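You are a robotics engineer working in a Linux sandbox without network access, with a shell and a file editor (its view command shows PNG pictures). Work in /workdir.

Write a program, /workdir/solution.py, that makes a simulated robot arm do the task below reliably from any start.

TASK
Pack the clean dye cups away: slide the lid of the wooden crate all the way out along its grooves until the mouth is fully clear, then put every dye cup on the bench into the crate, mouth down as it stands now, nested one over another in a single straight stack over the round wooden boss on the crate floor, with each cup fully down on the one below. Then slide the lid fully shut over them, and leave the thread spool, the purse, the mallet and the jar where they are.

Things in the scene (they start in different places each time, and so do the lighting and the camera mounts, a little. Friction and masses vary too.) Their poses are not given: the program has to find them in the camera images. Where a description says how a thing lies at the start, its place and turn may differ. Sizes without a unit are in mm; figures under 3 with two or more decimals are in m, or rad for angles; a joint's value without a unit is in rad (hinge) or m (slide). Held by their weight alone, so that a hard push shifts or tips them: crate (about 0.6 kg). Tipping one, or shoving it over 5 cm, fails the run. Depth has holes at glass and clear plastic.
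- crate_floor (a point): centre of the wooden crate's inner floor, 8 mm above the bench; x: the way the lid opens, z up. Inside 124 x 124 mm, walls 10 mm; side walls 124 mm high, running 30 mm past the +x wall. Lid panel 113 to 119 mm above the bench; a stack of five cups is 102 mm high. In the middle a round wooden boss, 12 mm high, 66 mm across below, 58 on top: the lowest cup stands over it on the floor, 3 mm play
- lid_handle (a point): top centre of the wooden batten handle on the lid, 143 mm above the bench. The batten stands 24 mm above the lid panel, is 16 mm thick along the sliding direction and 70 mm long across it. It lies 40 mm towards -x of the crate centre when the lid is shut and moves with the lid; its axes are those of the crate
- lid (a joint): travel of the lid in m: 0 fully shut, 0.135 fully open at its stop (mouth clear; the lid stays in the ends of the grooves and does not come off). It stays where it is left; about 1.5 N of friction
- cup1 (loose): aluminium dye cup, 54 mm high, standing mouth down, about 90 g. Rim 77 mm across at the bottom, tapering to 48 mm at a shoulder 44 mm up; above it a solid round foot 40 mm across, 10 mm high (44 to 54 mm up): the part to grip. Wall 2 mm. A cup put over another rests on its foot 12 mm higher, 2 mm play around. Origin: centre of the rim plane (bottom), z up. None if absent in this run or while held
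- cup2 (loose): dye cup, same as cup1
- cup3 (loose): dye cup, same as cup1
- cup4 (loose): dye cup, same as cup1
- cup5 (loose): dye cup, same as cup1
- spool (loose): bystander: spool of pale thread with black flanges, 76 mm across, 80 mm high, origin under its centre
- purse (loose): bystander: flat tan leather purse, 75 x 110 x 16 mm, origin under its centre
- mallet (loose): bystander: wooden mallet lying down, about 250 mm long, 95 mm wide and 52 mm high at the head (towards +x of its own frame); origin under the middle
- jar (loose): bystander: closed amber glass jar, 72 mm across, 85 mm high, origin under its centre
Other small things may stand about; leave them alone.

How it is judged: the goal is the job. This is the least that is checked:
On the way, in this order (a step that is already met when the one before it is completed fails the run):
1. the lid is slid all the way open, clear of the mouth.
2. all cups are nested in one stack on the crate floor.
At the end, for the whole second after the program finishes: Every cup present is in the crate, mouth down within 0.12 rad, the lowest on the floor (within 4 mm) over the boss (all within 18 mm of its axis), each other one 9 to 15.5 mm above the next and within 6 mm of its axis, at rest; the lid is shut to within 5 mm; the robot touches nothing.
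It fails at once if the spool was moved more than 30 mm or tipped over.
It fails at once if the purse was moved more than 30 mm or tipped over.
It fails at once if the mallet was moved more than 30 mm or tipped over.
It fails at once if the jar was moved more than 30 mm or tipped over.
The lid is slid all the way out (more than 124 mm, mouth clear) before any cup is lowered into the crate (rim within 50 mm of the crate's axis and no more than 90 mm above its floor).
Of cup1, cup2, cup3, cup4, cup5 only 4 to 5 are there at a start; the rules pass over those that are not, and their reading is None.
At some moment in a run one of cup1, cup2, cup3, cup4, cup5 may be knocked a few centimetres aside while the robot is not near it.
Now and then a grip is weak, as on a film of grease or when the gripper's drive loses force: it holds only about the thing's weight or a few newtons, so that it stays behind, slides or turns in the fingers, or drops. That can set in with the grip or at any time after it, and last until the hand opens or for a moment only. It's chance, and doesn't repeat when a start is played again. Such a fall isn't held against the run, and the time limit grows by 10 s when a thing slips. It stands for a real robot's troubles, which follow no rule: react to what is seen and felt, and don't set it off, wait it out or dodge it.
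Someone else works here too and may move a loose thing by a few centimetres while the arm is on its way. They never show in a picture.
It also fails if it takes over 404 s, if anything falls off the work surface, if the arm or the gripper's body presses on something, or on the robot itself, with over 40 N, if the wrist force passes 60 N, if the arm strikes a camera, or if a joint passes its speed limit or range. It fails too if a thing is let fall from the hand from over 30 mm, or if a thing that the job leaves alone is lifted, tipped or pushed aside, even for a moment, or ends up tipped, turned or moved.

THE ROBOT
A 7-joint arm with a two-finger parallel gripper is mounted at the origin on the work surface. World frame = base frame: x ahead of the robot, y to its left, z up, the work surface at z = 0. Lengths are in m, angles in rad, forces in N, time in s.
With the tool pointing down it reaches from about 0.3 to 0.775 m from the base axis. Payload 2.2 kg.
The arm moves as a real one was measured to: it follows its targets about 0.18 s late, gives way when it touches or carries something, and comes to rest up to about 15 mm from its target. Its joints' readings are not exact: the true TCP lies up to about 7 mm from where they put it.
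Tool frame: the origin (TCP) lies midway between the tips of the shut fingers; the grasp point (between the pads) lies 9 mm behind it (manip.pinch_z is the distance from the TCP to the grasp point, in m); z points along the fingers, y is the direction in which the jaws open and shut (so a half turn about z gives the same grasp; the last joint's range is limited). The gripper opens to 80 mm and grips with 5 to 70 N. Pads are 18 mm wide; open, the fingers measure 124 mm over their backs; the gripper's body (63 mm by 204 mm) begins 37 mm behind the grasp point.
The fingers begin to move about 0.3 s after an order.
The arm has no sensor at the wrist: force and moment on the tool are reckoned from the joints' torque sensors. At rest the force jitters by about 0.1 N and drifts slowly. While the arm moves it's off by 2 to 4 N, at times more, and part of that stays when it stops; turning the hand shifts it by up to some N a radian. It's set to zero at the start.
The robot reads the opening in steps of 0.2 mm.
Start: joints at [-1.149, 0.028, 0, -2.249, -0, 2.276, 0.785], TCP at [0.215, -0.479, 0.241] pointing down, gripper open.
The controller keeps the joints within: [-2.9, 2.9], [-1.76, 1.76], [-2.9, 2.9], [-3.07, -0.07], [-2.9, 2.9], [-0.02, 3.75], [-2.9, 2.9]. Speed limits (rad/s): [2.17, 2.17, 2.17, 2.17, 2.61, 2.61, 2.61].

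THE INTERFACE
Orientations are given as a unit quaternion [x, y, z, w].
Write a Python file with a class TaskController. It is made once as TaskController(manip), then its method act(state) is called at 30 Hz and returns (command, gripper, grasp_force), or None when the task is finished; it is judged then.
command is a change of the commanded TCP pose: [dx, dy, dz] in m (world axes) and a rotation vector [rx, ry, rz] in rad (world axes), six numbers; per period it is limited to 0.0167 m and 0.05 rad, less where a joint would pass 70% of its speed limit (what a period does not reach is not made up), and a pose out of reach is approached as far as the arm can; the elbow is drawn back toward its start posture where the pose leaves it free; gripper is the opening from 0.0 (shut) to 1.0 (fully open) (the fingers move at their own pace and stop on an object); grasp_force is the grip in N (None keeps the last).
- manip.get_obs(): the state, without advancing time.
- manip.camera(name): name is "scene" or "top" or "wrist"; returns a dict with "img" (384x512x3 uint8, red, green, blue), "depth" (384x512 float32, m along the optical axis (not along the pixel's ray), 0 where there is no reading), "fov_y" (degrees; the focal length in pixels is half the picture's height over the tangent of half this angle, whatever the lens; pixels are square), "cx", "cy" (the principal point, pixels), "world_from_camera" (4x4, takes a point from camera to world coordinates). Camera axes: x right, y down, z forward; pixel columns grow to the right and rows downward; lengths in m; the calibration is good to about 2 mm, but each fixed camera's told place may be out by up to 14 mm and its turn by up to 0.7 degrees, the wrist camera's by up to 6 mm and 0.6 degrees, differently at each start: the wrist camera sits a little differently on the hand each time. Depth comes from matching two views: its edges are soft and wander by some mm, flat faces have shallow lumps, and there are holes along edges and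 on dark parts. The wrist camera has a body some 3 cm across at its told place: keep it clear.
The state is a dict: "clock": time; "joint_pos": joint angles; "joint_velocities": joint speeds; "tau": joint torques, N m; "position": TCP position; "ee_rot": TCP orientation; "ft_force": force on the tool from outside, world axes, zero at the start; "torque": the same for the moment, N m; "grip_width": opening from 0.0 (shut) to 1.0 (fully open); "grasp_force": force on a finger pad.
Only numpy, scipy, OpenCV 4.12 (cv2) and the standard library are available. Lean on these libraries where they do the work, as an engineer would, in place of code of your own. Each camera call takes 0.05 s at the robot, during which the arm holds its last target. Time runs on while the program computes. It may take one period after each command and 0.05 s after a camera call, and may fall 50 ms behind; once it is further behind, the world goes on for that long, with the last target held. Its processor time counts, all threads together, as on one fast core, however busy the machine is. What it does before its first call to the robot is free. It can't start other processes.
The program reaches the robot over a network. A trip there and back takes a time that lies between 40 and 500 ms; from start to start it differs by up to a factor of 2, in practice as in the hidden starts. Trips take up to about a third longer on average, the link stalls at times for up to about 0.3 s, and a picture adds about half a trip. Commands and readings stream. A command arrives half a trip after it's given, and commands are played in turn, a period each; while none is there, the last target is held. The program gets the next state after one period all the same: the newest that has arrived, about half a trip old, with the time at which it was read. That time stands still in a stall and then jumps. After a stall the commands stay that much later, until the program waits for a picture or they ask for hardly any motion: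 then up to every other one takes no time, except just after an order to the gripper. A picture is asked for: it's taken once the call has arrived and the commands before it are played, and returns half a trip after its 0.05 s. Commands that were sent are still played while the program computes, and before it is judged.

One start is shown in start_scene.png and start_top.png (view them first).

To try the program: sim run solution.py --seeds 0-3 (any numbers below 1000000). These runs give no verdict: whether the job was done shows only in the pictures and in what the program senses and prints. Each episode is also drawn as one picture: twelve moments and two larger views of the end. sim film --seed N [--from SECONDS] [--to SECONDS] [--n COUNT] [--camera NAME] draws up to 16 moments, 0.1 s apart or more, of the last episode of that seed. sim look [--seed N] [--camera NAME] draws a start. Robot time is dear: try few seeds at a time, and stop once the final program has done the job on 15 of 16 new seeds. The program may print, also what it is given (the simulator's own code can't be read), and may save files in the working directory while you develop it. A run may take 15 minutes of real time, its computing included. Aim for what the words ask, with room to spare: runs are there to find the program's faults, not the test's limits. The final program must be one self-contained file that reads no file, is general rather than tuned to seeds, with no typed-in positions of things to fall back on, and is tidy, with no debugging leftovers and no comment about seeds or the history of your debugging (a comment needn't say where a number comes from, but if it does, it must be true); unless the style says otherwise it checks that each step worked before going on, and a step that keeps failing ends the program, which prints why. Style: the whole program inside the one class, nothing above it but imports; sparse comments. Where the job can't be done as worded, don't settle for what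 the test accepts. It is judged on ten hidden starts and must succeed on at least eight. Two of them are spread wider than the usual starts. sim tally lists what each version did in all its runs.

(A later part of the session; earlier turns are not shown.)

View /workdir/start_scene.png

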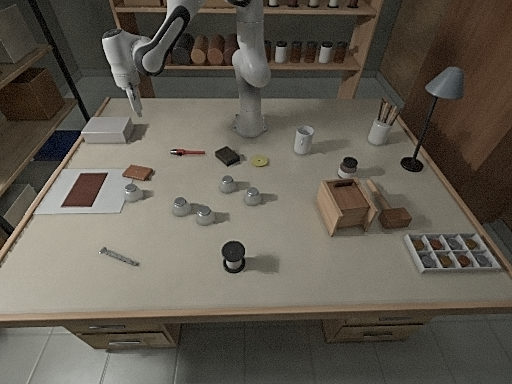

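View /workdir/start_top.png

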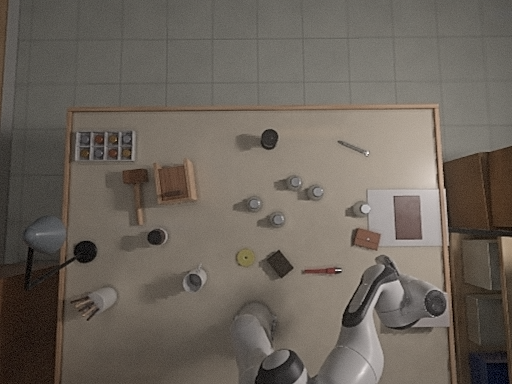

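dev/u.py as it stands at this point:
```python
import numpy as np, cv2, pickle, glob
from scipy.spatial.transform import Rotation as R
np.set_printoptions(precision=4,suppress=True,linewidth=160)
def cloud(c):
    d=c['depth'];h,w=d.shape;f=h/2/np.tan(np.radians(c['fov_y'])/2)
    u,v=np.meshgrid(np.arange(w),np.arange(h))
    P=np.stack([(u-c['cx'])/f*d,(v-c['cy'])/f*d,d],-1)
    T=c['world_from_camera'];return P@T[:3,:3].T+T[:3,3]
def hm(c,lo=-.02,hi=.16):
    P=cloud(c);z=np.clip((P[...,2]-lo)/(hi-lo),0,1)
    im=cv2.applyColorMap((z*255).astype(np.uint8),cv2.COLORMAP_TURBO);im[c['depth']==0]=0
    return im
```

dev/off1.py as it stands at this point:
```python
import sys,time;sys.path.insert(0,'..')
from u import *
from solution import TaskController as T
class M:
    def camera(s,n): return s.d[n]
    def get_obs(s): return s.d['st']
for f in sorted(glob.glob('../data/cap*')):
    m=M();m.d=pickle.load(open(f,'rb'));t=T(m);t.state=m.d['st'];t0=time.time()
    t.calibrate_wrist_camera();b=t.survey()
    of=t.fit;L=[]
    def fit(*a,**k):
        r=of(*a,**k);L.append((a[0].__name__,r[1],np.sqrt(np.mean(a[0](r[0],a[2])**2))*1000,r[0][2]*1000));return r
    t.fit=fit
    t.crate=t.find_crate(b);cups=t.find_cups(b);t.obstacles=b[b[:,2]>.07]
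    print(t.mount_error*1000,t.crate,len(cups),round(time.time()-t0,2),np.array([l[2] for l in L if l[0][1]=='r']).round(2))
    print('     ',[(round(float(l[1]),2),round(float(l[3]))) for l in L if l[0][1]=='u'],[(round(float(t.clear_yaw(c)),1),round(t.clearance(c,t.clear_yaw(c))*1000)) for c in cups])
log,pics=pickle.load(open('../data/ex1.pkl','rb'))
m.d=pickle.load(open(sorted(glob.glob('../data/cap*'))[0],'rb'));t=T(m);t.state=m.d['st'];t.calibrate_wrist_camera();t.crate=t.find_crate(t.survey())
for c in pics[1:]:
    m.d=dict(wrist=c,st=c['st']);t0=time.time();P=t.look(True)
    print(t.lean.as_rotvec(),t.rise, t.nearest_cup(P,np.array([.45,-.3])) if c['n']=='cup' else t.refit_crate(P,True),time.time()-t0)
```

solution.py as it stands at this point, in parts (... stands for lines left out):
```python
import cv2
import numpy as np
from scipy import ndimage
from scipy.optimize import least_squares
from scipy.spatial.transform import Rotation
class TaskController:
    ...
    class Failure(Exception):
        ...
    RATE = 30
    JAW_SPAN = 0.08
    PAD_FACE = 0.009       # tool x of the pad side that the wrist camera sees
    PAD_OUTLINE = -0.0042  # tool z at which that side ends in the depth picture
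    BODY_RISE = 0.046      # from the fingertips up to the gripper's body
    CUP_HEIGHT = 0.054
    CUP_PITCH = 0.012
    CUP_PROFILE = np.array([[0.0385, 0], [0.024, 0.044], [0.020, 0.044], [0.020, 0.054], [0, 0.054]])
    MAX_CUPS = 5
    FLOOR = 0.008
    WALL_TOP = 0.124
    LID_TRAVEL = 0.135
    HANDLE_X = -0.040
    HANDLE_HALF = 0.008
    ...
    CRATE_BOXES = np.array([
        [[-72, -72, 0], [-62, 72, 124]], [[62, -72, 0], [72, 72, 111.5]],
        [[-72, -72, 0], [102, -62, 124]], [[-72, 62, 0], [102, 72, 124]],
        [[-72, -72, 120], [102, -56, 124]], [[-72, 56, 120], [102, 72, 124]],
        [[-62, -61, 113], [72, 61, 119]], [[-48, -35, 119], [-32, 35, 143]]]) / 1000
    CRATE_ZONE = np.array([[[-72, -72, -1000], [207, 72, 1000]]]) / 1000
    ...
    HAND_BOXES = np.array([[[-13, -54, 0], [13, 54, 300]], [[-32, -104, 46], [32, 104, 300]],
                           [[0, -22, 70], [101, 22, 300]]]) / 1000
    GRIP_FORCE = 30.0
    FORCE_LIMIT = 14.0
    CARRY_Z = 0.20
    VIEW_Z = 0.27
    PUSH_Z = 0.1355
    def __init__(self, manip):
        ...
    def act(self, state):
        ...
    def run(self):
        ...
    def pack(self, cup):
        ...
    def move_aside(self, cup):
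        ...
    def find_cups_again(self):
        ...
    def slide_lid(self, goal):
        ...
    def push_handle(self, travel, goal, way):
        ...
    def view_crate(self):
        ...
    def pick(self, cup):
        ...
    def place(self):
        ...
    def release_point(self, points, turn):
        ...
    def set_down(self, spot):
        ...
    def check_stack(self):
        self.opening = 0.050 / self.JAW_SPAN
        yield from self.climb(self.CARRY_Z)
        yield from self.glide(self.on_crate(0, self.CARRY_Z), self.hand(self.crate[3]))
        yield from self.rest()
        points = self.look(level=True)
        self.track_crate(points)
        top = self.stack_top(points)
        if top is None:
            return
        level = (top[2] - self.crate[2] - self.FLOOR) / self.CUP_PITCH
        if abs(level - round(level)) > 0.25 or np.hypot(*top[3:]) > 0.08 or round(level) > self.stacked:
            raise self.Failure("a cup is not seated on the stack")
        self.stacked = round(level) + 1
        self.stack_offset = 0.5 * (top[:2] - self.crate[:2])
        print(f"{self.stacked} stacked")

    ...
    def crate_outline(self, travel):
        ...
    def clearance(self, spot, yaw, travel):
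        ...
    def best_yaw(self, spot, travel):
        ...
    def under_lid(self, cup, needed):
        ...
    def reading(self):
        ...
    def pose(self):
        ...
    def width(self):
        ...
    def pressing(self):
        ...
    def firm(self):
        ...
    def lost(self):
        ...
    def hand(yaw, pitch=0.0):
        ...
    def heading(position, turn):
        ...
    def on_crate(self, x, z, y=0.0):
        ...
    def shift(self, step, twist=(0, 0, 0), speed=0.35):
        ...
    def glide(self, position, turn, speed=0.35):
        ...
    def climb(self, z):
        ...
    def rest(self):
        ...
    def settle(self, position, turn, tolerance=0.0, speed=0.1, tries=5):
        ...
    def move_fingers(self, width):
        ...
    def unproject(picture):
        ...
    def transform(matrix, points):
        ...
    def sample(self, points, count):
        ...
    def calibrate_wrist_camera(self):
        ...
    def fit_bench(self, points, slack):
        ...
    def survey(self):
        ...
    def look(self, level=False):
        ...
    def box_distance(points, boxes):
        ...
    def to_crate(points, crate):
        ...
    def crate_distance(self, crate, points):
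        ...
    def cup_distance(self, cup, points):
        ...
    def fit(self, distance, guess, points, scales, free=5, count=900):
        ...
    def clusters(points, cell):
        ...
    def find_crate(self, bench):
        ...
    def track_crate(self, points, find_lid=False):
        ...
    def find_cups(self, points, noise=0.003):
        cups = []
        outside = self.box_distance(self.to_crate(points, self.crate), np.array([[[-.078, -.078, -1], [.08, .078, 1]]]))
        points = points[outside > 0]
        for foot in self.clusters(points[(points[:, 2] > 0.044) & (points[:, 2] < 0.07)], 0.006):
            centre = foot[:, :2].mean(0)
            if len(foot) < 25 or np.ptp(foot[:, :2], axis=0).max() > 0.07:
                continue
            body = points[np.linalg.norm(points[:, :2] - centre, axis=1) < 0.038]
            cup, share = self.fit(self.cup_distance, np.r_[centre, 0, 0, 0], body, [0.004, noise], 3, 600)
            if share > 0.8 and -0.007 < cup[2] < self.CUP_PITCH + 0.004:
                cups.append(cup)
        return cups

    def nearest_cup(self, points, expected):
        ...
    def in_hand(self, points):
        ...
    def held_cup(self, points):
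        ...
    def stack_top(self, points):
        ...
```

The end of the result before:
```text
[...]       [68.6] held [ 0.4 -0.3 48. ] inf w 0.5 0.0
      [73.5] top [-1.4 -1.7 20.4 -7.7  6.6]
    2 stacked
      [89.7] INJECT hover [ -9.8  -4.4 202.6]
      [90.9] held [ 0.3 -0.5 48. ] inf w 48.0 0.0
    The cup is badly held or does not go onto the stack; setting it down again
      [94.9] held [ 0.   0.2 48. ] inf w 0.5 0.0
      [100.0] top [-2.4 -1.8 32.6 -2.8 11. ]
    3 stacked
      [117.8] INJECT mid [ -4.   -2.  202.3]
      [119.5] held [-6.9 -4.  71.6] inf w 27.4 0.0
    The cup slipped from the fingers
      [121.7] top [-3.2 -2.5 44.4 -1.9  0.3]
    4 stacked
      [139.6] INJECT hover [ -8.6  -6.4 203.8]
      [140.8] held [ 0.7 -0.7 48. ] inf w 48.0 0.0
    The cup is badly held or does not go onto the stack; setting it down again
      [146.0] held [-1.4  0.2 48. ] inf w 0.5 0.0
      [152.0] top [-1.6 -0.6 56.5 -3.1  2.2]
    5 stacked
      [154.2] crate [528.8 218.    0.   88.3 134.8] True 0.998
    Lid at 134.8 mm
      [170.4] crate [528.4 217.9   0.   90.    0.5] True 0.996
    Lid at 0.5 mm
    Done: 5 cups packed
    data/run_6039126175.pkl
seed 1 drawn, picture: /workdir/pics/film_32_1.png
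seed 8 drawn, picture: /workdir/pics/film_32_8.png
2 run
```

```bash
cd /workdir; sed -i 's/if share > 0.8 and -0.007 < cup\[2\]/if share > 0.88 and -0.007 < cup[2]/' solution.py; cat > dev/off1.py <<'E'
import sys,time;sys.path.insert(0,'..')
from u import *
from solution import TaskController as T
class M:
    def camera(s,n): return s.d[n]
for f in sorted(glob.glob('../data/cap*')):
    m=M();m.d=pickle.load(open(f,'rb'));t=T(m);t.state=m.d['st'];t.survey();t.crate=t.find_crate(t.things)
    of=t.fit;L=[]
    def fit(*a,**k):
        r=of(*a,**k);L.append((round(float(r[1]),2),round(r[0][2]*1000)));return r
    t.fit=fit
    cups=t.find_cups(t.things);print(len(cups),L,[int(t.under_lid(c,.02)) for c in cups])
E
(cd dev; python3 off1.py); cat solution.py
```

```text
5 [(0.55, 60), (0.29, 36), (1.0, -2), (0.98, -1), (0.99, -2), (0.98, 0), (1.0, -2)] [0, 0, 0, 0, 0]
5 [(0.52, 56), (0.99, 1), (1.0, -1), (0.99, -1), (0.98, -1), (0.99, -1)] [0, 0, 0, 0, 0]
4 [(0.55, 58), (0.99, 0), (0.99, 0), (0.96, -2), (0.99, -1)] [0, 0, 0, 0]
5 [(0.54, 57), (0.99, -2), (1.0, 0), (0.99, 1), (0.98, -3), (0.98, -1)] [0, 0, 0, 0, 0]
4 [(0.69, 17), (0.48, 57), (0.99, 0), (0.99, 0), (0.99, -1), (1.0, -2)] [0, 0, 0, 0]
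4 [(0.54, 55), (1.0, 1), (0.99, -1), (0.99, 0), (0.99, -1)] [0, 0, 0, 0]
5 [(0.56, 56), (0.99, -1), (0.99, 0), (0.99, -1), (0.98, 0), (0.99, 1)] [0, 0, 0, 0, 0]
5 [(0.54, 55), (0.99, -1), (0.99, -2), (0.99, 0), (0.99, -1), (1.0, -2)] [0, 0, 0, 0, 1]
4 [(0.71, 16), (0.57, 56), (0.99, -2), (1.0, 0), (0.99, -1), (1.0, -1)] [0, 0, 0, 0]
5 [(0.74, 15), (0.98, 0), (0.99, -1), (0.99, -1), (0.99, 1), (1.0, 2)] [0, 0, 0, 0, 0]
5 [(0.53, 56), (1.0, 1), (0.99, -2), (0.98, 3), (0.99, -1), (0.99, 0)] [0, 0, 0, 0, 0]
5 [(0.52, 56), (0.99, -2), (0.99, -1), (0.98, 0), (1.0, -3), (0.98, 0)] [0, 0, 0, 0, 0]
5 [(0.74, 17), (0.99, 0), (0.98, -2), (1.0, 0), (0.99, -1), (1.0, -2)] [0, 0, 0, 0, 0]
5 [(0.45, 58), (1.0, -1), (0.99, -2), (1.0, 0), (0.99, 0), (0.97, -1)] [0, 0, 0, 0, 0]
4 [(0.79, 16), (0.47, 58), (0.26, 35), (0.99, 1), (0.99, -1), (1.0, 0), (0.99, -1)] [0, 0, 0, 0]
4 [(0.51, 58), (1.0, 0), (1.0, 0), (1.0, -1), (1.0, 1)] [0, 0, 0, 0]
import cv2
import numpy as np
from scipy import ndimage
from scipy.optimize import least_squares
from scipy.spatial.transform import Rotation


class TaskController:
    """Opens the crate, nests the dye cups over its boss and shuts the lid.

    The job is a generator that yields one motion command per period. Poses are
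    levelled: each wide wrist view fixes the bench as the plane z = 0.
    """

    class Failure(Exception):
        pass

    RATE = 30
    JAW_SPAN = 0.08
    PAD_FACE = 0.009       # tool x of the pad side that the wrist camera sees
    PAD_OUTLINE = -0.0042  # tool z at which that side ends in the depth picture
    BODY_RISE = 0.046      # from the fingertips up to the gripper's body

    CUP_HEIGHT = 0.054
    CUP_PITCH = 0.012
    CUP_PROFILE = np.array([[0.0385, 0], [0.024, 0.044], [0.020, 0.044], [0.020, 0.054], [0, 0.054]])
    MAX_CUPS = 5

    FLOOR = 0.008
    WALL_TOP = 0.124
    LID_TRAVEL = 0.135
    HANDLE_X = -0.040
    HANDLE_HALF = 0.008
    # Boxes as (low corner, high corner) in the crate's frame; the last two slide.
    CRATE_BOXES = np.array([
        [[-72, -72, 0], [-62, 72, 124]], [[62, -72, 0], [72, 72, 111.5]],
        [[-72, -72, 0], [102, -62, 124]], [[-72, 62, 0], [102, 72, 124]],
        [[-72, -72, 120], [102, -56, 124]], [[-72, 56, 120], [102, 72, 124]],
        [[-62, -61, 113], [72, 61, 119]], [[-48, -35, 119], [-32, 35, 143]]]) / 1000
    CRATE_ZONE = np.array([[[-72, -72, -1000], [207, 72, 1000]]]) / 1000
    # Fingers, gripper body and wrist camera, from the fingertips upward.
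    HAND_BOXES = np.array([[[-13, -54, 0], [13, 54, 300]], [[-32, -104, 46], [32, 104, 300]],
                           [[0, -22, 70], [101, 22, 300]]]) / 1000

    GRIP_FORCE = 30.0
    FORCE_LIMIT = 14.0
    CARRY_Z = 0.20
    VIEW_Z = 0.27
    PUSH_Z = 0.1355

    def __init__(self, manip):
        self.manip = manip
        self.rng = np.random.default_rng(0)
        self.opening = 1.0
        self.holding = False
        self.moving = False
        self.lid_open = False
        self.stacked = 0
        self.stack_offset = np.zeros(2)
        self.lean = Rotation.identity()
        self.rise = 0.0
        self.idle_force = np.zeros(3)
        self.job = self.run()

    def act(self, state):
        self.state = state
        try:
            return next(self.job), self.opening, self.GRIP_FORCE
        except StopIteration:
            return None
        except self.Failure as why:
            print(f"Giving up: {why}")
            return None

    # ---- the job ----

    def run(self):
        self.command = self.park = self.reading()
        self.calibrate_wrist_camera()
        self.survey()
        self.crate = self.find_crate(self.things)
        cups = self.find_cups(self.things)
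        total = len(cups)
        print(f"Found the crate and {total} cups")

        setbacks = 0
        while self.stacked < self.MAX_CUPS:
            cups = cups or (yield from self.find_cups_again())
            cups.sort(key=lambda cup: np.linalg.norm(cup[:2] - self.crate[:2]))
            covered = [cup for cup in cups if not self.lid_open and self.under_lid(cup, 0.02)]
            if covered:
                yield from self.move_aside(covered[0])
            elif cups:
                if not self.lid_open:
                    yield from self.slide_lid(self.LID_TRAVEL)
                if (yield from self.pack(cups.pop(0))):
                    continue
            elif self.lid_open and self.stacked < total:
                print("A cup is missing; looking under the lid")
                yield from self.slide_lid(0.0)
            else:
                break
            cups, setbacks = [], setbacks + 1
            if setbacks > 6:
                raise self.Failure("cups keep failing to reach the stack")
        if self.stacked < max(total, 1):
            raise self.Failure(f"{self.stacked} of {total} cups are stacked and no other stands in view")
        yield from self.slide_lid(0.0)
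        print(f"Done: {self.stacked} cups packed")

    def pack(self, cup):
        before = self.stacked
        if (yield from self.pick(cup)):
            yield from self.place()
            yield from self.check_stack()
        return self.stacked > before

    def move_aside(self, cup):
        """Sets a cup that the open lid would cover down on a free spot nearby."""
        print("Moving a cup out from under the lid's path")
        yield from self.slide_lid(0.0) if self.lid_open else self.view_crate()
        others = self.things[np.linalg.norm(self.things[:, :2] - cup[:2], axis=1) > 0.045, :2]
        steps = np.arange(-0.2, 0.21, 0.02)
        spots = sorted((cup[:2] + [x, y] for x in steps for y in steps), key=lambda p: np.linalg.norm(p - cup[:2]))
        for spot in spots:
            if (0.38 < np.linalg.norm(spot) < 0.72 and np.linalg.norm(others - spot, axis=1).min() > 0.06
                    and self.best_yaw(spot, self.LID_TRAVEL)[1] > 0.04):
                if (yield from self.pick(cup)):
                    yield from self.set_down(spot)
                return
        raise self.Failure("there is no free spot for a cup that stands in the lid's path")

    def find_cups_again(self):
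        yield from self.climb(self.CARRY_Z)
        yield from self.glide(*self.park)
        yield from self.rest()
        self.survey()
        return self.find_cups(self.things)

    def slide_lid(self, goal):
        """Pushes the handle with the side of the shut fingers, which cannot lift or twist the crate."""
        way = 1 if goal > 0 else -1
        self.opening = 0.0
        for attempt in range(5):
            yield from self.view_crate()
            travel = self.crate[4]
            print(f"Lid at {travel * 1000:.1f} mm")
            if way * (goal - travel) < (0.002 if attempt < 3 else 0.003):
                self.lid_open = way > 0
                return
            if attempt < 4:
                yield from self.push_handle(travel, goal, way)
        raise self.Failure("the lid does not slide to its stop")

    def push_handle(self, travel, goal, way):
        pitch = np.clip((np.linalg.norm(self.on_crate(0.12, 0)) - 0.72) / 0.2, 0, 0.35)  # leaning gains reach
        turn = self.hand(self.crate[3], pitch)
        if way > 0:
            contact = self.HANDLE_X - self.HANDLE_HALF - self.PAD_FACE * np.cos(pitch)
        else:
            contact = self.HANDLE_X + self.HANDLE_HALF + self.PAD_FACE / np.cos(pitch) + 0.012 * np.tan(pitch)
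        start = contact + travel - way * 0.016
        height = self.PUSH_Z - way * (0.0015 + self.PAD_FACE * np.sin(pitch))
        yield from self.glide(self.on_crate(start, 0.165), turn)
        yield from self.settle(self.on_crate(start, 0.165), turn, 0.005)
        if not (yield from self.settle(self.on_crate(start, height), turn, [0.007, 0.007, 0.0015])):
            return
        # The crate slides almost as easily as its lid: the fingers sink as they push, to hold it down.
        axis = way * (self.on_crate(1, 0) - self.on_crate(0, 0))
        for short in (0.014, 0.004, 0, 0, 0, 0):
            left = (self.on_crate(contact + goal, 0) - self.pose()[0]) @ axis - short
            if left > 0.0005 and not self.pressing():
                yield from self.shift(left * (axis - [0, 0, 0.04]), speed=0.035)
                yield from self.rest()
        yield from self.shift(-0.028 * axis + [0, 0, 0.005], speed=0.1)
        yield from self.shift([0, 0, 0.04], speed=0.15)

    def view_crate(self):
        for _ in range(3):
            yield from self.climb(self.CARRY_Z - 0.03)
            yield from self.glide(self.on_crate(0.02 + 0.1 * self.crate[4], self.VIEW_Z), self.hand(self.crate[3]))
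            yield from self.rest()
            if self.track_crate(self.look(level=True), find_lid=True):
                return
        raise self.Failure("the crate is not seen where it was")

    def pick(self, cup):
        """Grips a cup by its foot and lifts it just off the bench; returns whether it hangs straight."""
        # The hand cannot enter the crate, so the lowest cups are held by the very top of the foot.
        depth = 0.0055 if self.stacked < 2 else 0.008
        self.opening = 0.064 / self.JAW_SPAN
        for _ in range(4):
            yaw = self.best_yaw(cup, self.crate[4])[0]
            turn = self.hand(yaw)
            yield from self.climb(0.18)
            yield from self.glide(np.r_[cup[:2], 0.18], turn)
            yield from self.rest()
            points = self.look(level=True)
            self.things = np.vstack([self.things, self.sample(points[points[:, 2] > 0.072], 300)])
            cup = self.nearest_cup(points, cup)
            if cup is None:
                print("No upright cup where one was expected")
                return False
            if self.lid_open and self.under_lid(cup, 0.005):
                yield from self.move_aside(cup)
                return False
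            room = self.best_yaw(cup, self.crate[4])[1]
            if room < 0.002:
                print("No room for the hand at a cup")
                return False
            if self.clearance(cup, yaw, self.crate[4]) < min(room, 0.025) - 0.003:
                continue
            yield from self.settle(cup[:3] + [0, 0, self.CUP_HEIGHT + 0.018], turn, 0.006, speed=0.2)
            seen = self.nearest_cup(self.look(), cup)
            if seen is None or np.linalg.norm(seen[:2] - cup[:2]) > 0.008:
                continue
            cup = seen
            grasp = cup[:3] + [0, 0, self.CUP_HEIGHT - depth]
            yield from self.settle(grasp + [0, 0, 0.005], turn, 0.004, speed=0.06)
            yield from self.settle(grasp, turn, [0.003, 0.003, 0.0008], speed=0.03)
            if np.abs(self.pose()[0] - grasp).max() > 0.005:
                continue
            yield from self.move_fingers(0.0)
            self.holding = abs(self.width() - 0.039) < 0.003
            if self.holding:
                self.picked_at = cup[:2]
                yield from self.shift([0, 0, 0.025], speed=0.15)
                yield from self.rest()
                rim, tilt = self.held_cup(self.look())
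                if self.firm() and tilt < 0.08 and rim[2] < self.CUP_HEIGHT - 0.0025:
                    return True
                if not self.lost():
                    yield from self.settle(grasp + [0, 0, 0.002], turn, [0.008, 0.008, 0.003], speed=0.06, tries=2)
            print("The grip did not hold")
            self.holding = False
            yield from self.move_fingers(0.064)
        return False

    def place(self):
        turn = self.hand(self.crate[3])
        for _ in range(3):
            yield from self.climb(self.CARRY_Z)
            if not self.firm():
                break
            yield from self.glide(self.on_crate(0, self.CARRY_Z), turn, speed=0.3)
            yield from self.rest()
            points = self.look(level=True)
            if not self.track_crate(points):
                continue
            target = self.release_point(points, turn)
            if target is None:
                break
            if not (yield from self.settle(np.r_[target[:2], self.CARRY_Z], turn, [0.007, 0.007, 0.015])):
                continue
            yield from self.settle(target + [0, 0, 0.03], turn, speed=0.2, tries=1)
            target = self.release_point(self.look(), turn)
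            if target is None:
                break
            yield from self.settle(target + [0, 0, 0.008], turn, [0.002, 0.002, 0.004], speed=0.06)
            yield from self.settle(target, turn, [0.002, 0.002, 0.001], speed=0.03, tries=3)
            if self.lost() or np.all(np.abs(self.pose()[0] - target) < [0.004, 0.004, 0.003]):
                self.holding = False
                yield from self.move_fingers(0.050)
                return
        if self.lost():
            print("The cup slipped from the fingers")
            self.holding = False
        else:
            print("The cup is badly held or does not go onto the stack; setting it down again")
            yield from self.set_down(self.picked_at)

    def release_point(self, points, turn):
        """Where the fingertips bring the held cup onto the stack, or as near as the walls let the hand come."""
        rim, tilt = self.held_cup(points)
        if tilt > 0.1:
            return None
        seat = self.crate[:3] + np.r_[self.stack_offset, self.FLOOR + self.CUP_PITCH * self.stacked + 0.001]
        target = seat - turn.apply(rim)
        target[2] = max(target[2], self.crate[2] + self.WALL_TOP - self.BODY_RISE + 0.001)
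        return target

    def set_down(self, spot):
        turn = self.hand(self.best_yaw(spot, self.crate[4])[0])
        yield from self.climb(self.CARRY_Z)
        yield from self.glide(np.r_[spot, self.CARRY_Z], turn, speed=0.3)
        yield from self.rest()
        rim, tilt = self.held_cup(self.look(level=True))
        if not self.lost():
            height = rim[2] + self.CUP_PROFILE[0, 0] * min(tilt, 0.3) + 0.002
            yield from self.settle(np.r_[spot, height + 0.015], turn, 0.006, speed=0.15)
            yield from self.settle(np.r_[spot, height], turn, [0.006, 0.006, 0.002], speed=0.04, tries=2)
        self.holding = False
        yield from self.move_fingers(0.064)

    def check_stack(self):
        self.opening = 0.050 / self.JAW_SPAN
        yield from self.climb(self.CARRY_Z)
        yield from self.glide(self.on_crate(0, self.CARRY_Z), self.hand(self.crate[3]))
        yield from self.rest()
        points = self.look(level=True)
        self.track_crate(points)
        top = self.stack_top(points)
        if top is None:
            return
< truncated lines 321-402 >
...(step) / speed, 1.5 * np.linalg.norm(twist),
                      np.sqrt(6 * np.linalg.norm(step) / 1.2), 0.1)
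        t = np.linspace(0, 1, int(np.ceil(seconds * self.RATE)) + 1)
        self.moving = True
        for share in np.diff(t * t * (3 - 2 * t)):
            position, turn = self.command
            self.command = position + share * step, Rotation.from_rotvec(share * twist) * turn
            yield share * np.r_[step, twist]

    def glide(self, position, turn, speed=0.35):
        twist = (self.lean.inv() * turn * self.command[1].inv()).as_rotvec()
        if abs(self.heading(position, turn) - self.heading(*self.command) - twist[2]) > np.pi:
            twist *= 1 - 2 * np.pi / np.linalg.norm(twist)
        yield from self.shift(position - [0, 0, self.rise] - self.command[0], twist, speed)

    def climb(self, z):
        step = z - self.rise - self.command[0][2]
        if step > 0.015:
            yield from self.shift([0, 0, step], speed=0.25)

    def rest(self):
        """Waits until the commands under way have been played and the arm stands still."""
        start, trail = self.state["clock"], []
        for tick in range(3 * self.RATE if self.moving else 0):
            yield np.zeros(6)
            now, position = self.state["clock"], self.reading()[0]
            trail.append((now, position))
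            older = [p for t, p in trail if t <= now - 0.15]
            if tick >= 24 and now - start >= 0.85 and np.linalg.norm(position - older[-1]) < 0.0004:
                break
        self.moving = False

    def settle(self, position, turn, tolerance=0.0, speed=0.1, tries=5):
        """Moves by the error that is left, again and again, since friction stops the arm short."""
        yield from self.rest()
        for attempt in range(tries + 1):
            here, facing = self.pose()
            step, twist = position - here, (turn * facing.inv()).as_rotvec()
            if np.all(np.abs(step) < tolerance):
                return True
            if attempt == tries or self.pressing():
                return False
            yield from self.shift(step, 0.7 * twist, speed)
            yield from self.rest()

    def move_fingers(self, width):
        """Waits until the fingers have reached the width or have moved and stopped."""
        self.opening = width / self.JAW_SPAN
        first, trail = self.width(), []
        for _ in range(3 * self.RATE):
            yield np.zeros(6)
            now, current = self.state["clock"], self.width()
            trail.append((now, current))
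            older = [w for t, w in trail if t <= now - 0.15]
            moved = abs(current - first) > 0.004 or abs(current - width) < 0.001
            if moved and older and abs(older[-1] - current) < 0.0003:
                return

    # ---- cameras ----

    @staticmethod
    def unproject(picture):
        """Returns the points in camera axes, and which of them are neither holes nor on a depth edge."""
        depth = picture["depth"]
        rows, columns = np.indices(depth.shape)
        focal = depth.shape[0] / 2 / np.tan(np.radians(picture["fov_y"]) / 2)
        points = np.dstack([(columns - picture["cx"]) / focal, (rows - picture["cy"]) / focal,
                            np.ones(depth.shape)]) * depth[..., None]
        kernel = np.ones((3, 3), np.uint8)
        spread = cv2.dilate(depth, kernel) - cv2.erode(np.where(depth > 0, depth, np.float32(9)), kernel)
        return points, (depth > 0) & (spread < 0.002 + 8 * depth / focal)

    @staticmethod
    def transform(matrix, points):
        return points @ matrix[:3, :3].T + matrix[:3, 3]

    def sample(self, points, count):
        return points if len(points) <= count else points[self.rng.choice(len(points), count, replace=False)]

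    def calibrate_wrist_camera(self):
        """Corrects the camera's place on the hand from where it sees the open fingertips."""
        picture = self.manip.camera("wrist")
        position, turn = self.reading()
        tool = np.eye(4)
        tool[:3, :3], tool[:3, 3] = turn.as_matrix(), position
        self.mount = np.linalg.inv(tool) @ picture["world_from_camera"]
        eye = self.mount[:3, 3]
        grid = self.transform(self.mount, self.unproject(picture)[0])
        near = (picture["depth"] > 0) & (picture["depth"] < 0.15)
        columns = np.flatnonzero(near.sum(0) > 20)
        outline = grid[near.argmax(0)[columns], columns]
        self.mount_error = np.zeros(3)
        for _ in range(3):
            pads = []
            for side in (-1, 1):
                x, y, z = (grid[near & (side * grid[..., 1] > 0)] - [0, 0, self.mount_error[2]]).T
                band = (z > -0.013) & (z < -0.006)
                face = np.percentile(x[band], 70)
                inner = np.median(y[band & (x < face - 0.003) & (np.abs(y) < np.percentile(np.abs(y), 2) + 0.003)])
                face = np.median(x[band & (np.abs(y - inner - side * 0.007) < 0.004) & (x > face - 0.003)])
                rays = outline[np.abs(outline[:, 1] - inner - side * 0.007) < 0.004] - eye
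                pads.append([face, inner, np.median(eye[2] + rays[:, 2] * (face - eye[0]) / rays[:, 0])])
            self.mount_error = np.mean(pads, 0) - [self.PAD_FACE, 0, self.PAD_OUTLINE]
        if not np.abs(self.mount_error).max() < 0.012:
            raise self.Failure("the fingertips are not seen by the wrist camera")

    def fit_bench(self, points, slack):
        """Returns the turn that levels the bench and a point on it, or None if too little of it is seen."""
        low = self.sample(points[np.abs(points[:, 2]) < 0.03], 3000)
        if len(low) < 1500:
            return None
        basis = np.c_[low[:, :2] - low[:, :2].mean(0), np.ones(len(low))]
        trios = self.rng.integers(len(low), size=(100, 3))
        planes = (np.linalg.pinv(basis[trios]) @ low[trios, 2:])[..., 0]
        plane = planes[(np.abs(basis @ planes.T - low[:, 2:]) < slack).sum(0).argmax()]
        for _ in range(3):
            flat = np.abs(basis @ plane - low[:, 2]) < slack
            plane = np.linalg.lstsq(basis[flat], low[flat, 2], rcond=None)[0]
        if np.hypot(*plane[:2]) > 0.06:
            return None
        return Rotation.from_rotvec([-plane[1], plane[0], 0]), low[flat].mean(0)

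    def survey(self):
        picture = self.manip.camera("top")
        grid, _ = self.unproject(picture)
        points = self.transform(picture["world_from_camera"], grid[picture["depth"] > 0])
        reach = np.hypot(points[:, 0], points[:, 1])
        points = points[(points[:, 0] > 0.1) & (reach > 0.22) & (reach < 0.92)]
        bench = self.fit_bench(points, 0.004)
        if bench is None:
            raise self.Failure("the bench is not seen from above")
        lean, spot = bench
        points[:, 2] = lean.apply(points - spot)[:, 2]
        self.things = points[(points[:, 2] > 0.012) & (points[:, 2] < 0.2)]

    def look(self, level=False):
        """Returns the levelled points that the wrist camera sees above the bench, without the fingers."""
        picture = self.manip.camera("wrist")
        self.state = self.manip.get_obs()
        grid, good = self.unproject(picture)
        local = self.transform(self.mount, grid[::2, ::2][good[::2, ::2]]) - self.mount_error
        local = local[local[:, 2] > 0.002]
        tool = picture["world_from_camera"] @ np.linalg.inv(self.mount)
        points, tip = self.transform(tool, local), tool[:3, 3]
        if level:
            self.idle_force = np.array(self.state["ft_force"])
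            outside = self.box_distance(self.to_crate(points, self.crate), np.array([[[-.09, -.09, -1], [.11, .09, 1]]]))
            bench = self.fit_bench(points[outside > 0], 0.0012)
            if bench is not None:
                self.lean, spot = bench
                self.rise = self.lean.apply(tip - spot)[2] - tip[2]
        points = self.lean.apply(points - tip) + tip + [0, 0, self.rise]
        return points[points[:, 2] > 0.005]

    # ---- shapes ----

    @staticmethod
    def box_distance(points, boxes):
        gap = np.abs(points[:, None] - boxes.mean(1)) - (boxes[:, 1] - boxes[:, 0]) / 2
        return (np.linalg.norm(np.maximum(gap, 0), axis=2) + np.minimum(gap.max(2), 0)).min(1)

    @staticmethod
    def to_crate(points, crate):
        c, s = np.cos(crate[3]), np.sin(crate[3])
        return (points - crate[:3]) @ np.array([[c, -s, 0], [s, c, 0], [0, 0, 1]])

    def crate_distance(self, crate, points):
        """A crate is (x, y, z, yaw, lid travel)."""
        boxes = self.CRATE_BOXES.copy()
        boxes[-2:, :, 0] += crate[4]
        return self.box_distance(self.to_crate(points, crate), boxes)

    def cup_distance(self, cup, points):
        """A cup is the centre of its rim and the x and y slope of its axis."""
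        axis = np.r_[cup[3:], 1] / np.sqrt(1 + cup[3:] @ cup[3:])
        along = (points - cup[:3]) @ axis
        flat = np.c_[np.linalg.norm(points - cup[:3] - along[:, None] * axis, axis=1), along]
        edges = np.diff(self.CUP_PROFILE, axis=0)
        offset = flat[:, None] - self.CUP_PROFILE[:-1]
        share = np.clip((offset * edges).sum(2) / (edges ** 2).sum(1), 0, 1)
        return np.linalg.norm(offset - share[..., None] * edges, axis=2).min(1)

    def fit(self, distance, guess, points, scales, free=5, count=900):
        """Fits the first parameters of a shape; returns it with the share of the points that lie on it."""
        shape, points = np.array(guess, float), self.sample(points, count)
        if len(points) < 30:
            return shape, 0.0
        for scale in scales:
            shape[:free] = least_squares(
                lambda x: distance(np.r_[x, shape[free:]], points), shape[:free], loss="cauchy", f_scale=scale,
                x_scale="jac", max_nfev=15, ftol=1e-4).x
        return shape, np.mean(np.abs(distance(shape, points)) < 2 * scales[-1])

    @staticmethod
    def clusters(points, cell):
        if len(points) == 0:
            return []
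        index = tuple(((points[:, :2] - points[:, :2].min(0)) / cell).astype(int).T)
        filled = np.zeros([i.max() + 1 for i in index], bool)
        filled[index] = True
        labels, count = ndimage.label(filled, np.ones((3, 3)))
        return [points[labels[index] == k + 1] for k in range(count)]

    def find_crate(self, bench):
        fits = []
        for top in self.clusters(bench[(bench[:, 2] > 0.108) & (bench[:, 2] < 0.15)], 0.008):
            centre, size, angle = cv2.minAreaRect(top[:, :2].astype(np.float32))
            if len(top) < 300 or min(size) < 0.11 or max(size) > 0.26:
                continue
            for yaw in np.radians(angle) + np.arange(4) * np.pi / 2:
                guess = [centre[0] - 0.014 * np.cos(yaw), centre[1] - 0.014 * np.sin(yaw), 0, yaw, 0.008]
                crate, share = self.fit(self.crate_distance, guess, top, [0.004], count=1200)
                if share > 0.8:
                    fits.append((np.mean(self.crate_distance(crate, top) ** 2), crate))
        if not fits:
            raise self.Failure("no crate is seen on the bench")
        crate = min(fits, key=lambda fit: fit[0])[1]
        crate[2:4] = 0, (crate[3] + np.pi) % (2 * np.pi) - np.pi
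        return crate

    def track_crate(self, points, find_lid=False):
        """Refines the crate's pose from a wrist view; returns whether the view bears it out."""
        if self.holding:
            points = points[~self.in_hand(points)]
        local = self.to_crate(points, self.crate)
        stack = (np.hypot(local[:, 0], local[:, 1]) < 0.052) & (local[:, 2] < 0.114)
        inner = (np.abs(local[:, :2]).max(1) < 0.068) & (local[:, 2] > 0.03)
        near = (self.box_distance(local, self.CRATE_ZONE) < 0.02) & ((local[:, 2] > 0.1) | inner) & ~stack
        handle = local[near & (local[:, 2] > 0.135) & (np.abs(local[:, 1]) < 0.035)]
        guess = self.crate.copy()
        if find_lid and len(handle) > 20:
            guess[4] = np.median(handle[:, 0]) - self.HANDLE_X
        points = self.sample(points[near], 2500)
        fits = []
        # A thin wall also fits by its wrong face, so several starts are tried.
        for x, y in ((0, 0), (-0.008, 0), (0.008, 0), (0, -0.008), (0, 0.008), (-0.016, 0), (0.016, 0)):
            start = np.r_[self.on_crate(x, 0, y), guess[3], guess[4] - x * find_lid]
            fits.append(self.fit(self.crate_distance, start, points, [0.004, 0.001], 4 + find_lid, 2500))
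            if fits[-1][1] > 0.99:
                break
        crate, share = max(fits, key=lambda fit: fit[1])
        if share > 0.8:
            self.crate = crate
        return share > 0.8

    def find_cups(self, points, noise=0.003):
        cups = []
        outside = self.box_distance(self.to_crate(points, self.crate), np.array([[[-.078, -.078, -1], [.08, .078, 1]]]))
        points = points[outside > 0]
        for foot in self.clusters(points[(points[:, 2] > 0.044) & (points[:, 2] < 0.07)], 0.006):
            centre = foot[:, :2].mean(0)
            if len(foot) < 25 or np.ptp(foot[:, :2], axis=0).max() > 0.07:
                continue
            body = points[np.linalg.norm(points[:, :2] - centre, axis=1) < 0.038]
            cup, share = self.fit(self.cup_distance, np.r_[centre, 0, 0, 0], body, [0.004, noise], 3, 600)
            if share > 0.88 and -0.007 < cup[2] < self.CUP_PITCH + 0.004:
                cups.append(cup)
        return cups

    def nearest_cup(self, points, expected):
        points = points[np.linalg.norm(points[:, :2] - expected[:2], axis=1) < 0.12]
        return min(self.find_cups(points, 0.001), key=lambda cup: np.linalg.norm(cup[:2] - expected[:2]), default=None)

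    def in_hand(self, points):
        offset = points - self.pose()[0]
        return (np.hypot(offset[:, 0], offset[:, 1]) < 0.048) & (offset[:, 2] > -0.056)

    def held_cup(self, points):
        """Returns the centre of the held cup's rim in tool axes, and the cup's tilt."""
        tip, turn = self.pose()
        cup, share = self.fit(self.cup_distance, np.r_[tip - [0, 0, 0.048], 0, 0], points[self.in_hand(points)],
                              [0.004, 0.001])
        return turn.inv().apply(cup[:3] - tip), np.hypot(*cup[3:]) if share > 0.7 and not self.lost() else np.inf

    def stack_top(self, points):
        """Returns the uppermost cup in the crate, or None if the crate is empty."""
        local = self.to_crate(points, self.crate)
        inside = points[(np.abs(local[:, :2]).max(1) < 0.053) & (local[:, 2] > 0.026)]
        if len(inside) < 150:
            return None
        height = np.percentile(inside[:, 2], 92)
        centre = inside[inside[:, 2] > height - 0.004, :2].mean(0)
        cup, share = self.fit(self.cup_distance, np.r_[centre, height - self.CUP_HEIGHT, 0, 0],
                              inside[inside[:, 2] > height - 0.05], [0.004, 0.001])
        if share < 0.7:
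            raise self.Failure("what lies in the crate is not a cup standing mouth down")
        return cup
```

```bash
cd /workdir; python3 - <<'E'
s=open('solution.py').read()
def rep(a,b):
    global s
    assert s.count(a)==1,a
    s=s.replace(a,b)
rep("tilt < 0.08 and rim[2] < self.CUP_HEIGHT - 0.0025:","tilt < 0.08 and abs(self.CUP_HEIGHT - rim[2] - depth) < 0.0025:")
rep("""        start, trail = self.state["clock"], []
        for tick""","""        start = self.state["clock"]
        trail = [(start, self.reading()[0])]
        for tick""")
rep('"""Pushes the handle with the side of the shut fingers, which cannot lift or twist the crate."""','"""Pushes the handle with the side of the shut fingers until the lid is seen at its stop."""')
rep("""            outside = self.box_distance(self.to_crate(points, self.crate), np.array([[[-.09, -.09, -1], [.11, .09, 1]]]))
            bench = self.fit_bench(points[outside > 0], 0.0012)""","""            bench = self.fit_bench(self.outside_crate(points, 0.018), 0.0012)""")
rep("""        cups = []
        outside = self.box_distance(self.to_crate(points, self.crate), np.array([[[-.078, -.078, -1], [.08, .078, 1]]]))
        points = points[outside > 0]
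""","""        cups = []
        points = self.outside_crate(points, 0.006)
""")
rep("""    def crate_distance(""","""    def outside_crate(self, points, margin):
        local = self.to_crate(points, self.crate)
        beside = np.abs(local[:, :2]).max(1) > 0.072 + margin
        return points[beside & (self.box_distance(local, self.CRATE_BOXES[2:4]) > margin)]

    def crate_distance(""")
rep("""        self.opening = 1.0
""","""        self.state = self.command = self.park = None
        self.mount = self.mount_error = None
        self.crate = self.things = self.picked_at = None
        self.opening = 1.0
""")
rep("""        self.lean = Rotation.identity()
        self.rise = 0.0
""","""        self.lean = Rotation.identity()  # lean and rise take joint-read poses to levelled ones
        self.rise = 0.0
""")
rep("""        yield from self.slide_lid(0.0) if self.lid_open else self.view_crate()
""","""        if self.lid_open:
            yield from self.slide_lid(0.0)
        else:
            yield from self.view_crate()
""")
rep("""        return turn.inv().apply(cup[:3] - tip), np.hypot(*cup[3:]) if share > 0.7 and not self.lost() else np.inf
""","""        tilt = np.hypot(*cup[3:]) if share > 0.7 and not self.lost() else np.inf
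        return turn.inv().apply(cup[:3] - tip), tilt
""")
rep('''and the cup's tilt."""''','''and its tilt (infinite if no cup is seen)."""''')
rep('''print(f"{self.stacked} stacked")''','''print(f"{self.stacked} stacked, the top rim {(top[2] - self.crate[2] - self.FLOOR) * 1000:.1f} mm over the floor")''')
rep('''        level = (top[2] - self.crate[2] - self.FLOOR) / self.CUP_PITCH
''','''        height = top[2] - self.crate[2] - self.FLOOR
        level = height / self.CUP_PITCH
''')
rep("{(top[2] - self.crate[2] - self.FLOOR) * 1000:.1f}","{height * 1000:.1f}")
open('solution.py','w').write(s)
E
awk 'length>120' solution.py; (cd dev; python3 off1.py | cut -c1 | xargs); sim run solution.py --seeds 100-103
```

```text
5 5 4 5 4 4 5 5 4 5 5 5 5 5 4 4
seed 100: ran (169.43 s, 2.7 s of it while the program computed)
  peaks (forces smoothed over 0.04 s; joint_speed as a share of its limit): {'wrist_N': 2.7, 'joint_speed': 0.4}; upsets: ['cup4 knocked at 6.8 s']
  printed:
    Found the crate and 4 cups
    Lid at 19.7 mm
    Lid at 134.1 mm
    1 stacked, the top rim 0.5 mm over the floor
    2 stacked, the top rim 12.7 mm over the floor
    The grip did not hold
    3 stacked, the top rim 24.4 mm over the floor
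    4 stacked, the top rim 36.5 mm over the floor
    Lid at 134.9 mm
    Lid at 0.5 mm
    Done: 4 cups packed
seed 101: ran (249.78 s, 2.63 s of it while the program computed)
  peaks (forces smoothed over 0.04 s; joint_speed as a share of its limit): {'wrist_N': 3.39, 'joint_speed': 0.6}; upsets: ['cup2 knocked at 25.5 s']
  printed:
    Found the crate and 5 cups
    Lid at 5.7 mm
    Lid at 135.3 mm
    1 stacked, the top rim 0.6 mm over the floor
    2 stacked, the top rim 12.5 mm over the floor
    3 stacked, the top rim 24.6 mm over the floor
    4 stacked, the top rim 36.5 mm over the floor
    5 stacked, the top rim 48.6 mm over the floor
    Lid at 135.2 mm
    Lid at 3.3 mm
    Lid at 3.3 mm
    Lid at 3.4 mm
    Lid at 3.4 mm
    Giving up: the lid does not slide to its stop
seed 102: ran (197.83 s, 2.17 s of it while the program computed)
  peaks (forces smoothed over 0.04 s; joint_speed as a share of its limit): {'wrist_N': 4.72, 'joint_speed': 0.66}; upsets: ['cup3 knocked at 9.1 s', 'cup1 was moved 26 mm at 104.5 s']
  printed:
    Found the crate and 5 cups
    Lid at 13.7 mm
    Lid at 135.5 mm
    The grip did not hold
    The grip did not hold
    1 stacked, the top rim 0.7 mm over the floor
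    2 stacked, the top rim 12.7 mm over the floor
    3 stacked, the top rim 24.5 mm over the floor
    4 stacked, the top rim 36.5 mm over the floor
    No upright cup where one was expected
    A cup is missing; looking under the lid
    Lid at 133.8 mm
    Lid at 0.8 mm
    Giving up: 4 of 5 cups are stacked and no other stands in view
seed 103: ran (199.08 s, 2.42 s of it while the program computed)
  peaks (forces smoothed over 0.04 s; joint_speed as a share of its limit): {'wrist_N': 2.62, 'joint_speed': 0.37}; upsets: ['cup4 knocked at 19.6 s', 'cup1 was moved 18 mm at 24.9 s']
  printed:
    Found the crate and 5 cups
    Lid at 17.3 mm
    Lid at 136.4 mm
    1 stacked, the top rim 0.5 mm over the floor
    2 stacked, the top rim 12.4 mm over the floor
    3 stacked, the top rim 24.5 mm over the floor
    4 stacked, the top rim 36.4 mm over the floor
    The cup is badly held or does not go onto the stack; setting it down again
    4 stacked, the top rim 36.4 mm over the floor
    5 stacked, the top rim 48.4 mm over the floor
    Lid at 134.3 mm
    Lid at 0.1 mm
    Done: 5 cups packed
seed 100 drawn, picture: /workdir/pics/film_36_100.png
seed 101 drawn, picture: /workdir/pics/film_36_101.png
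seed 102 drawn, picture: /workdir/pics/film_36_102.png
seed 103 drawn, picture: /workdir/pics/film_36_103.png
4 run
```

View /workdir/pics/film_36_101.png

View /workdir/pics/film_36_102.png

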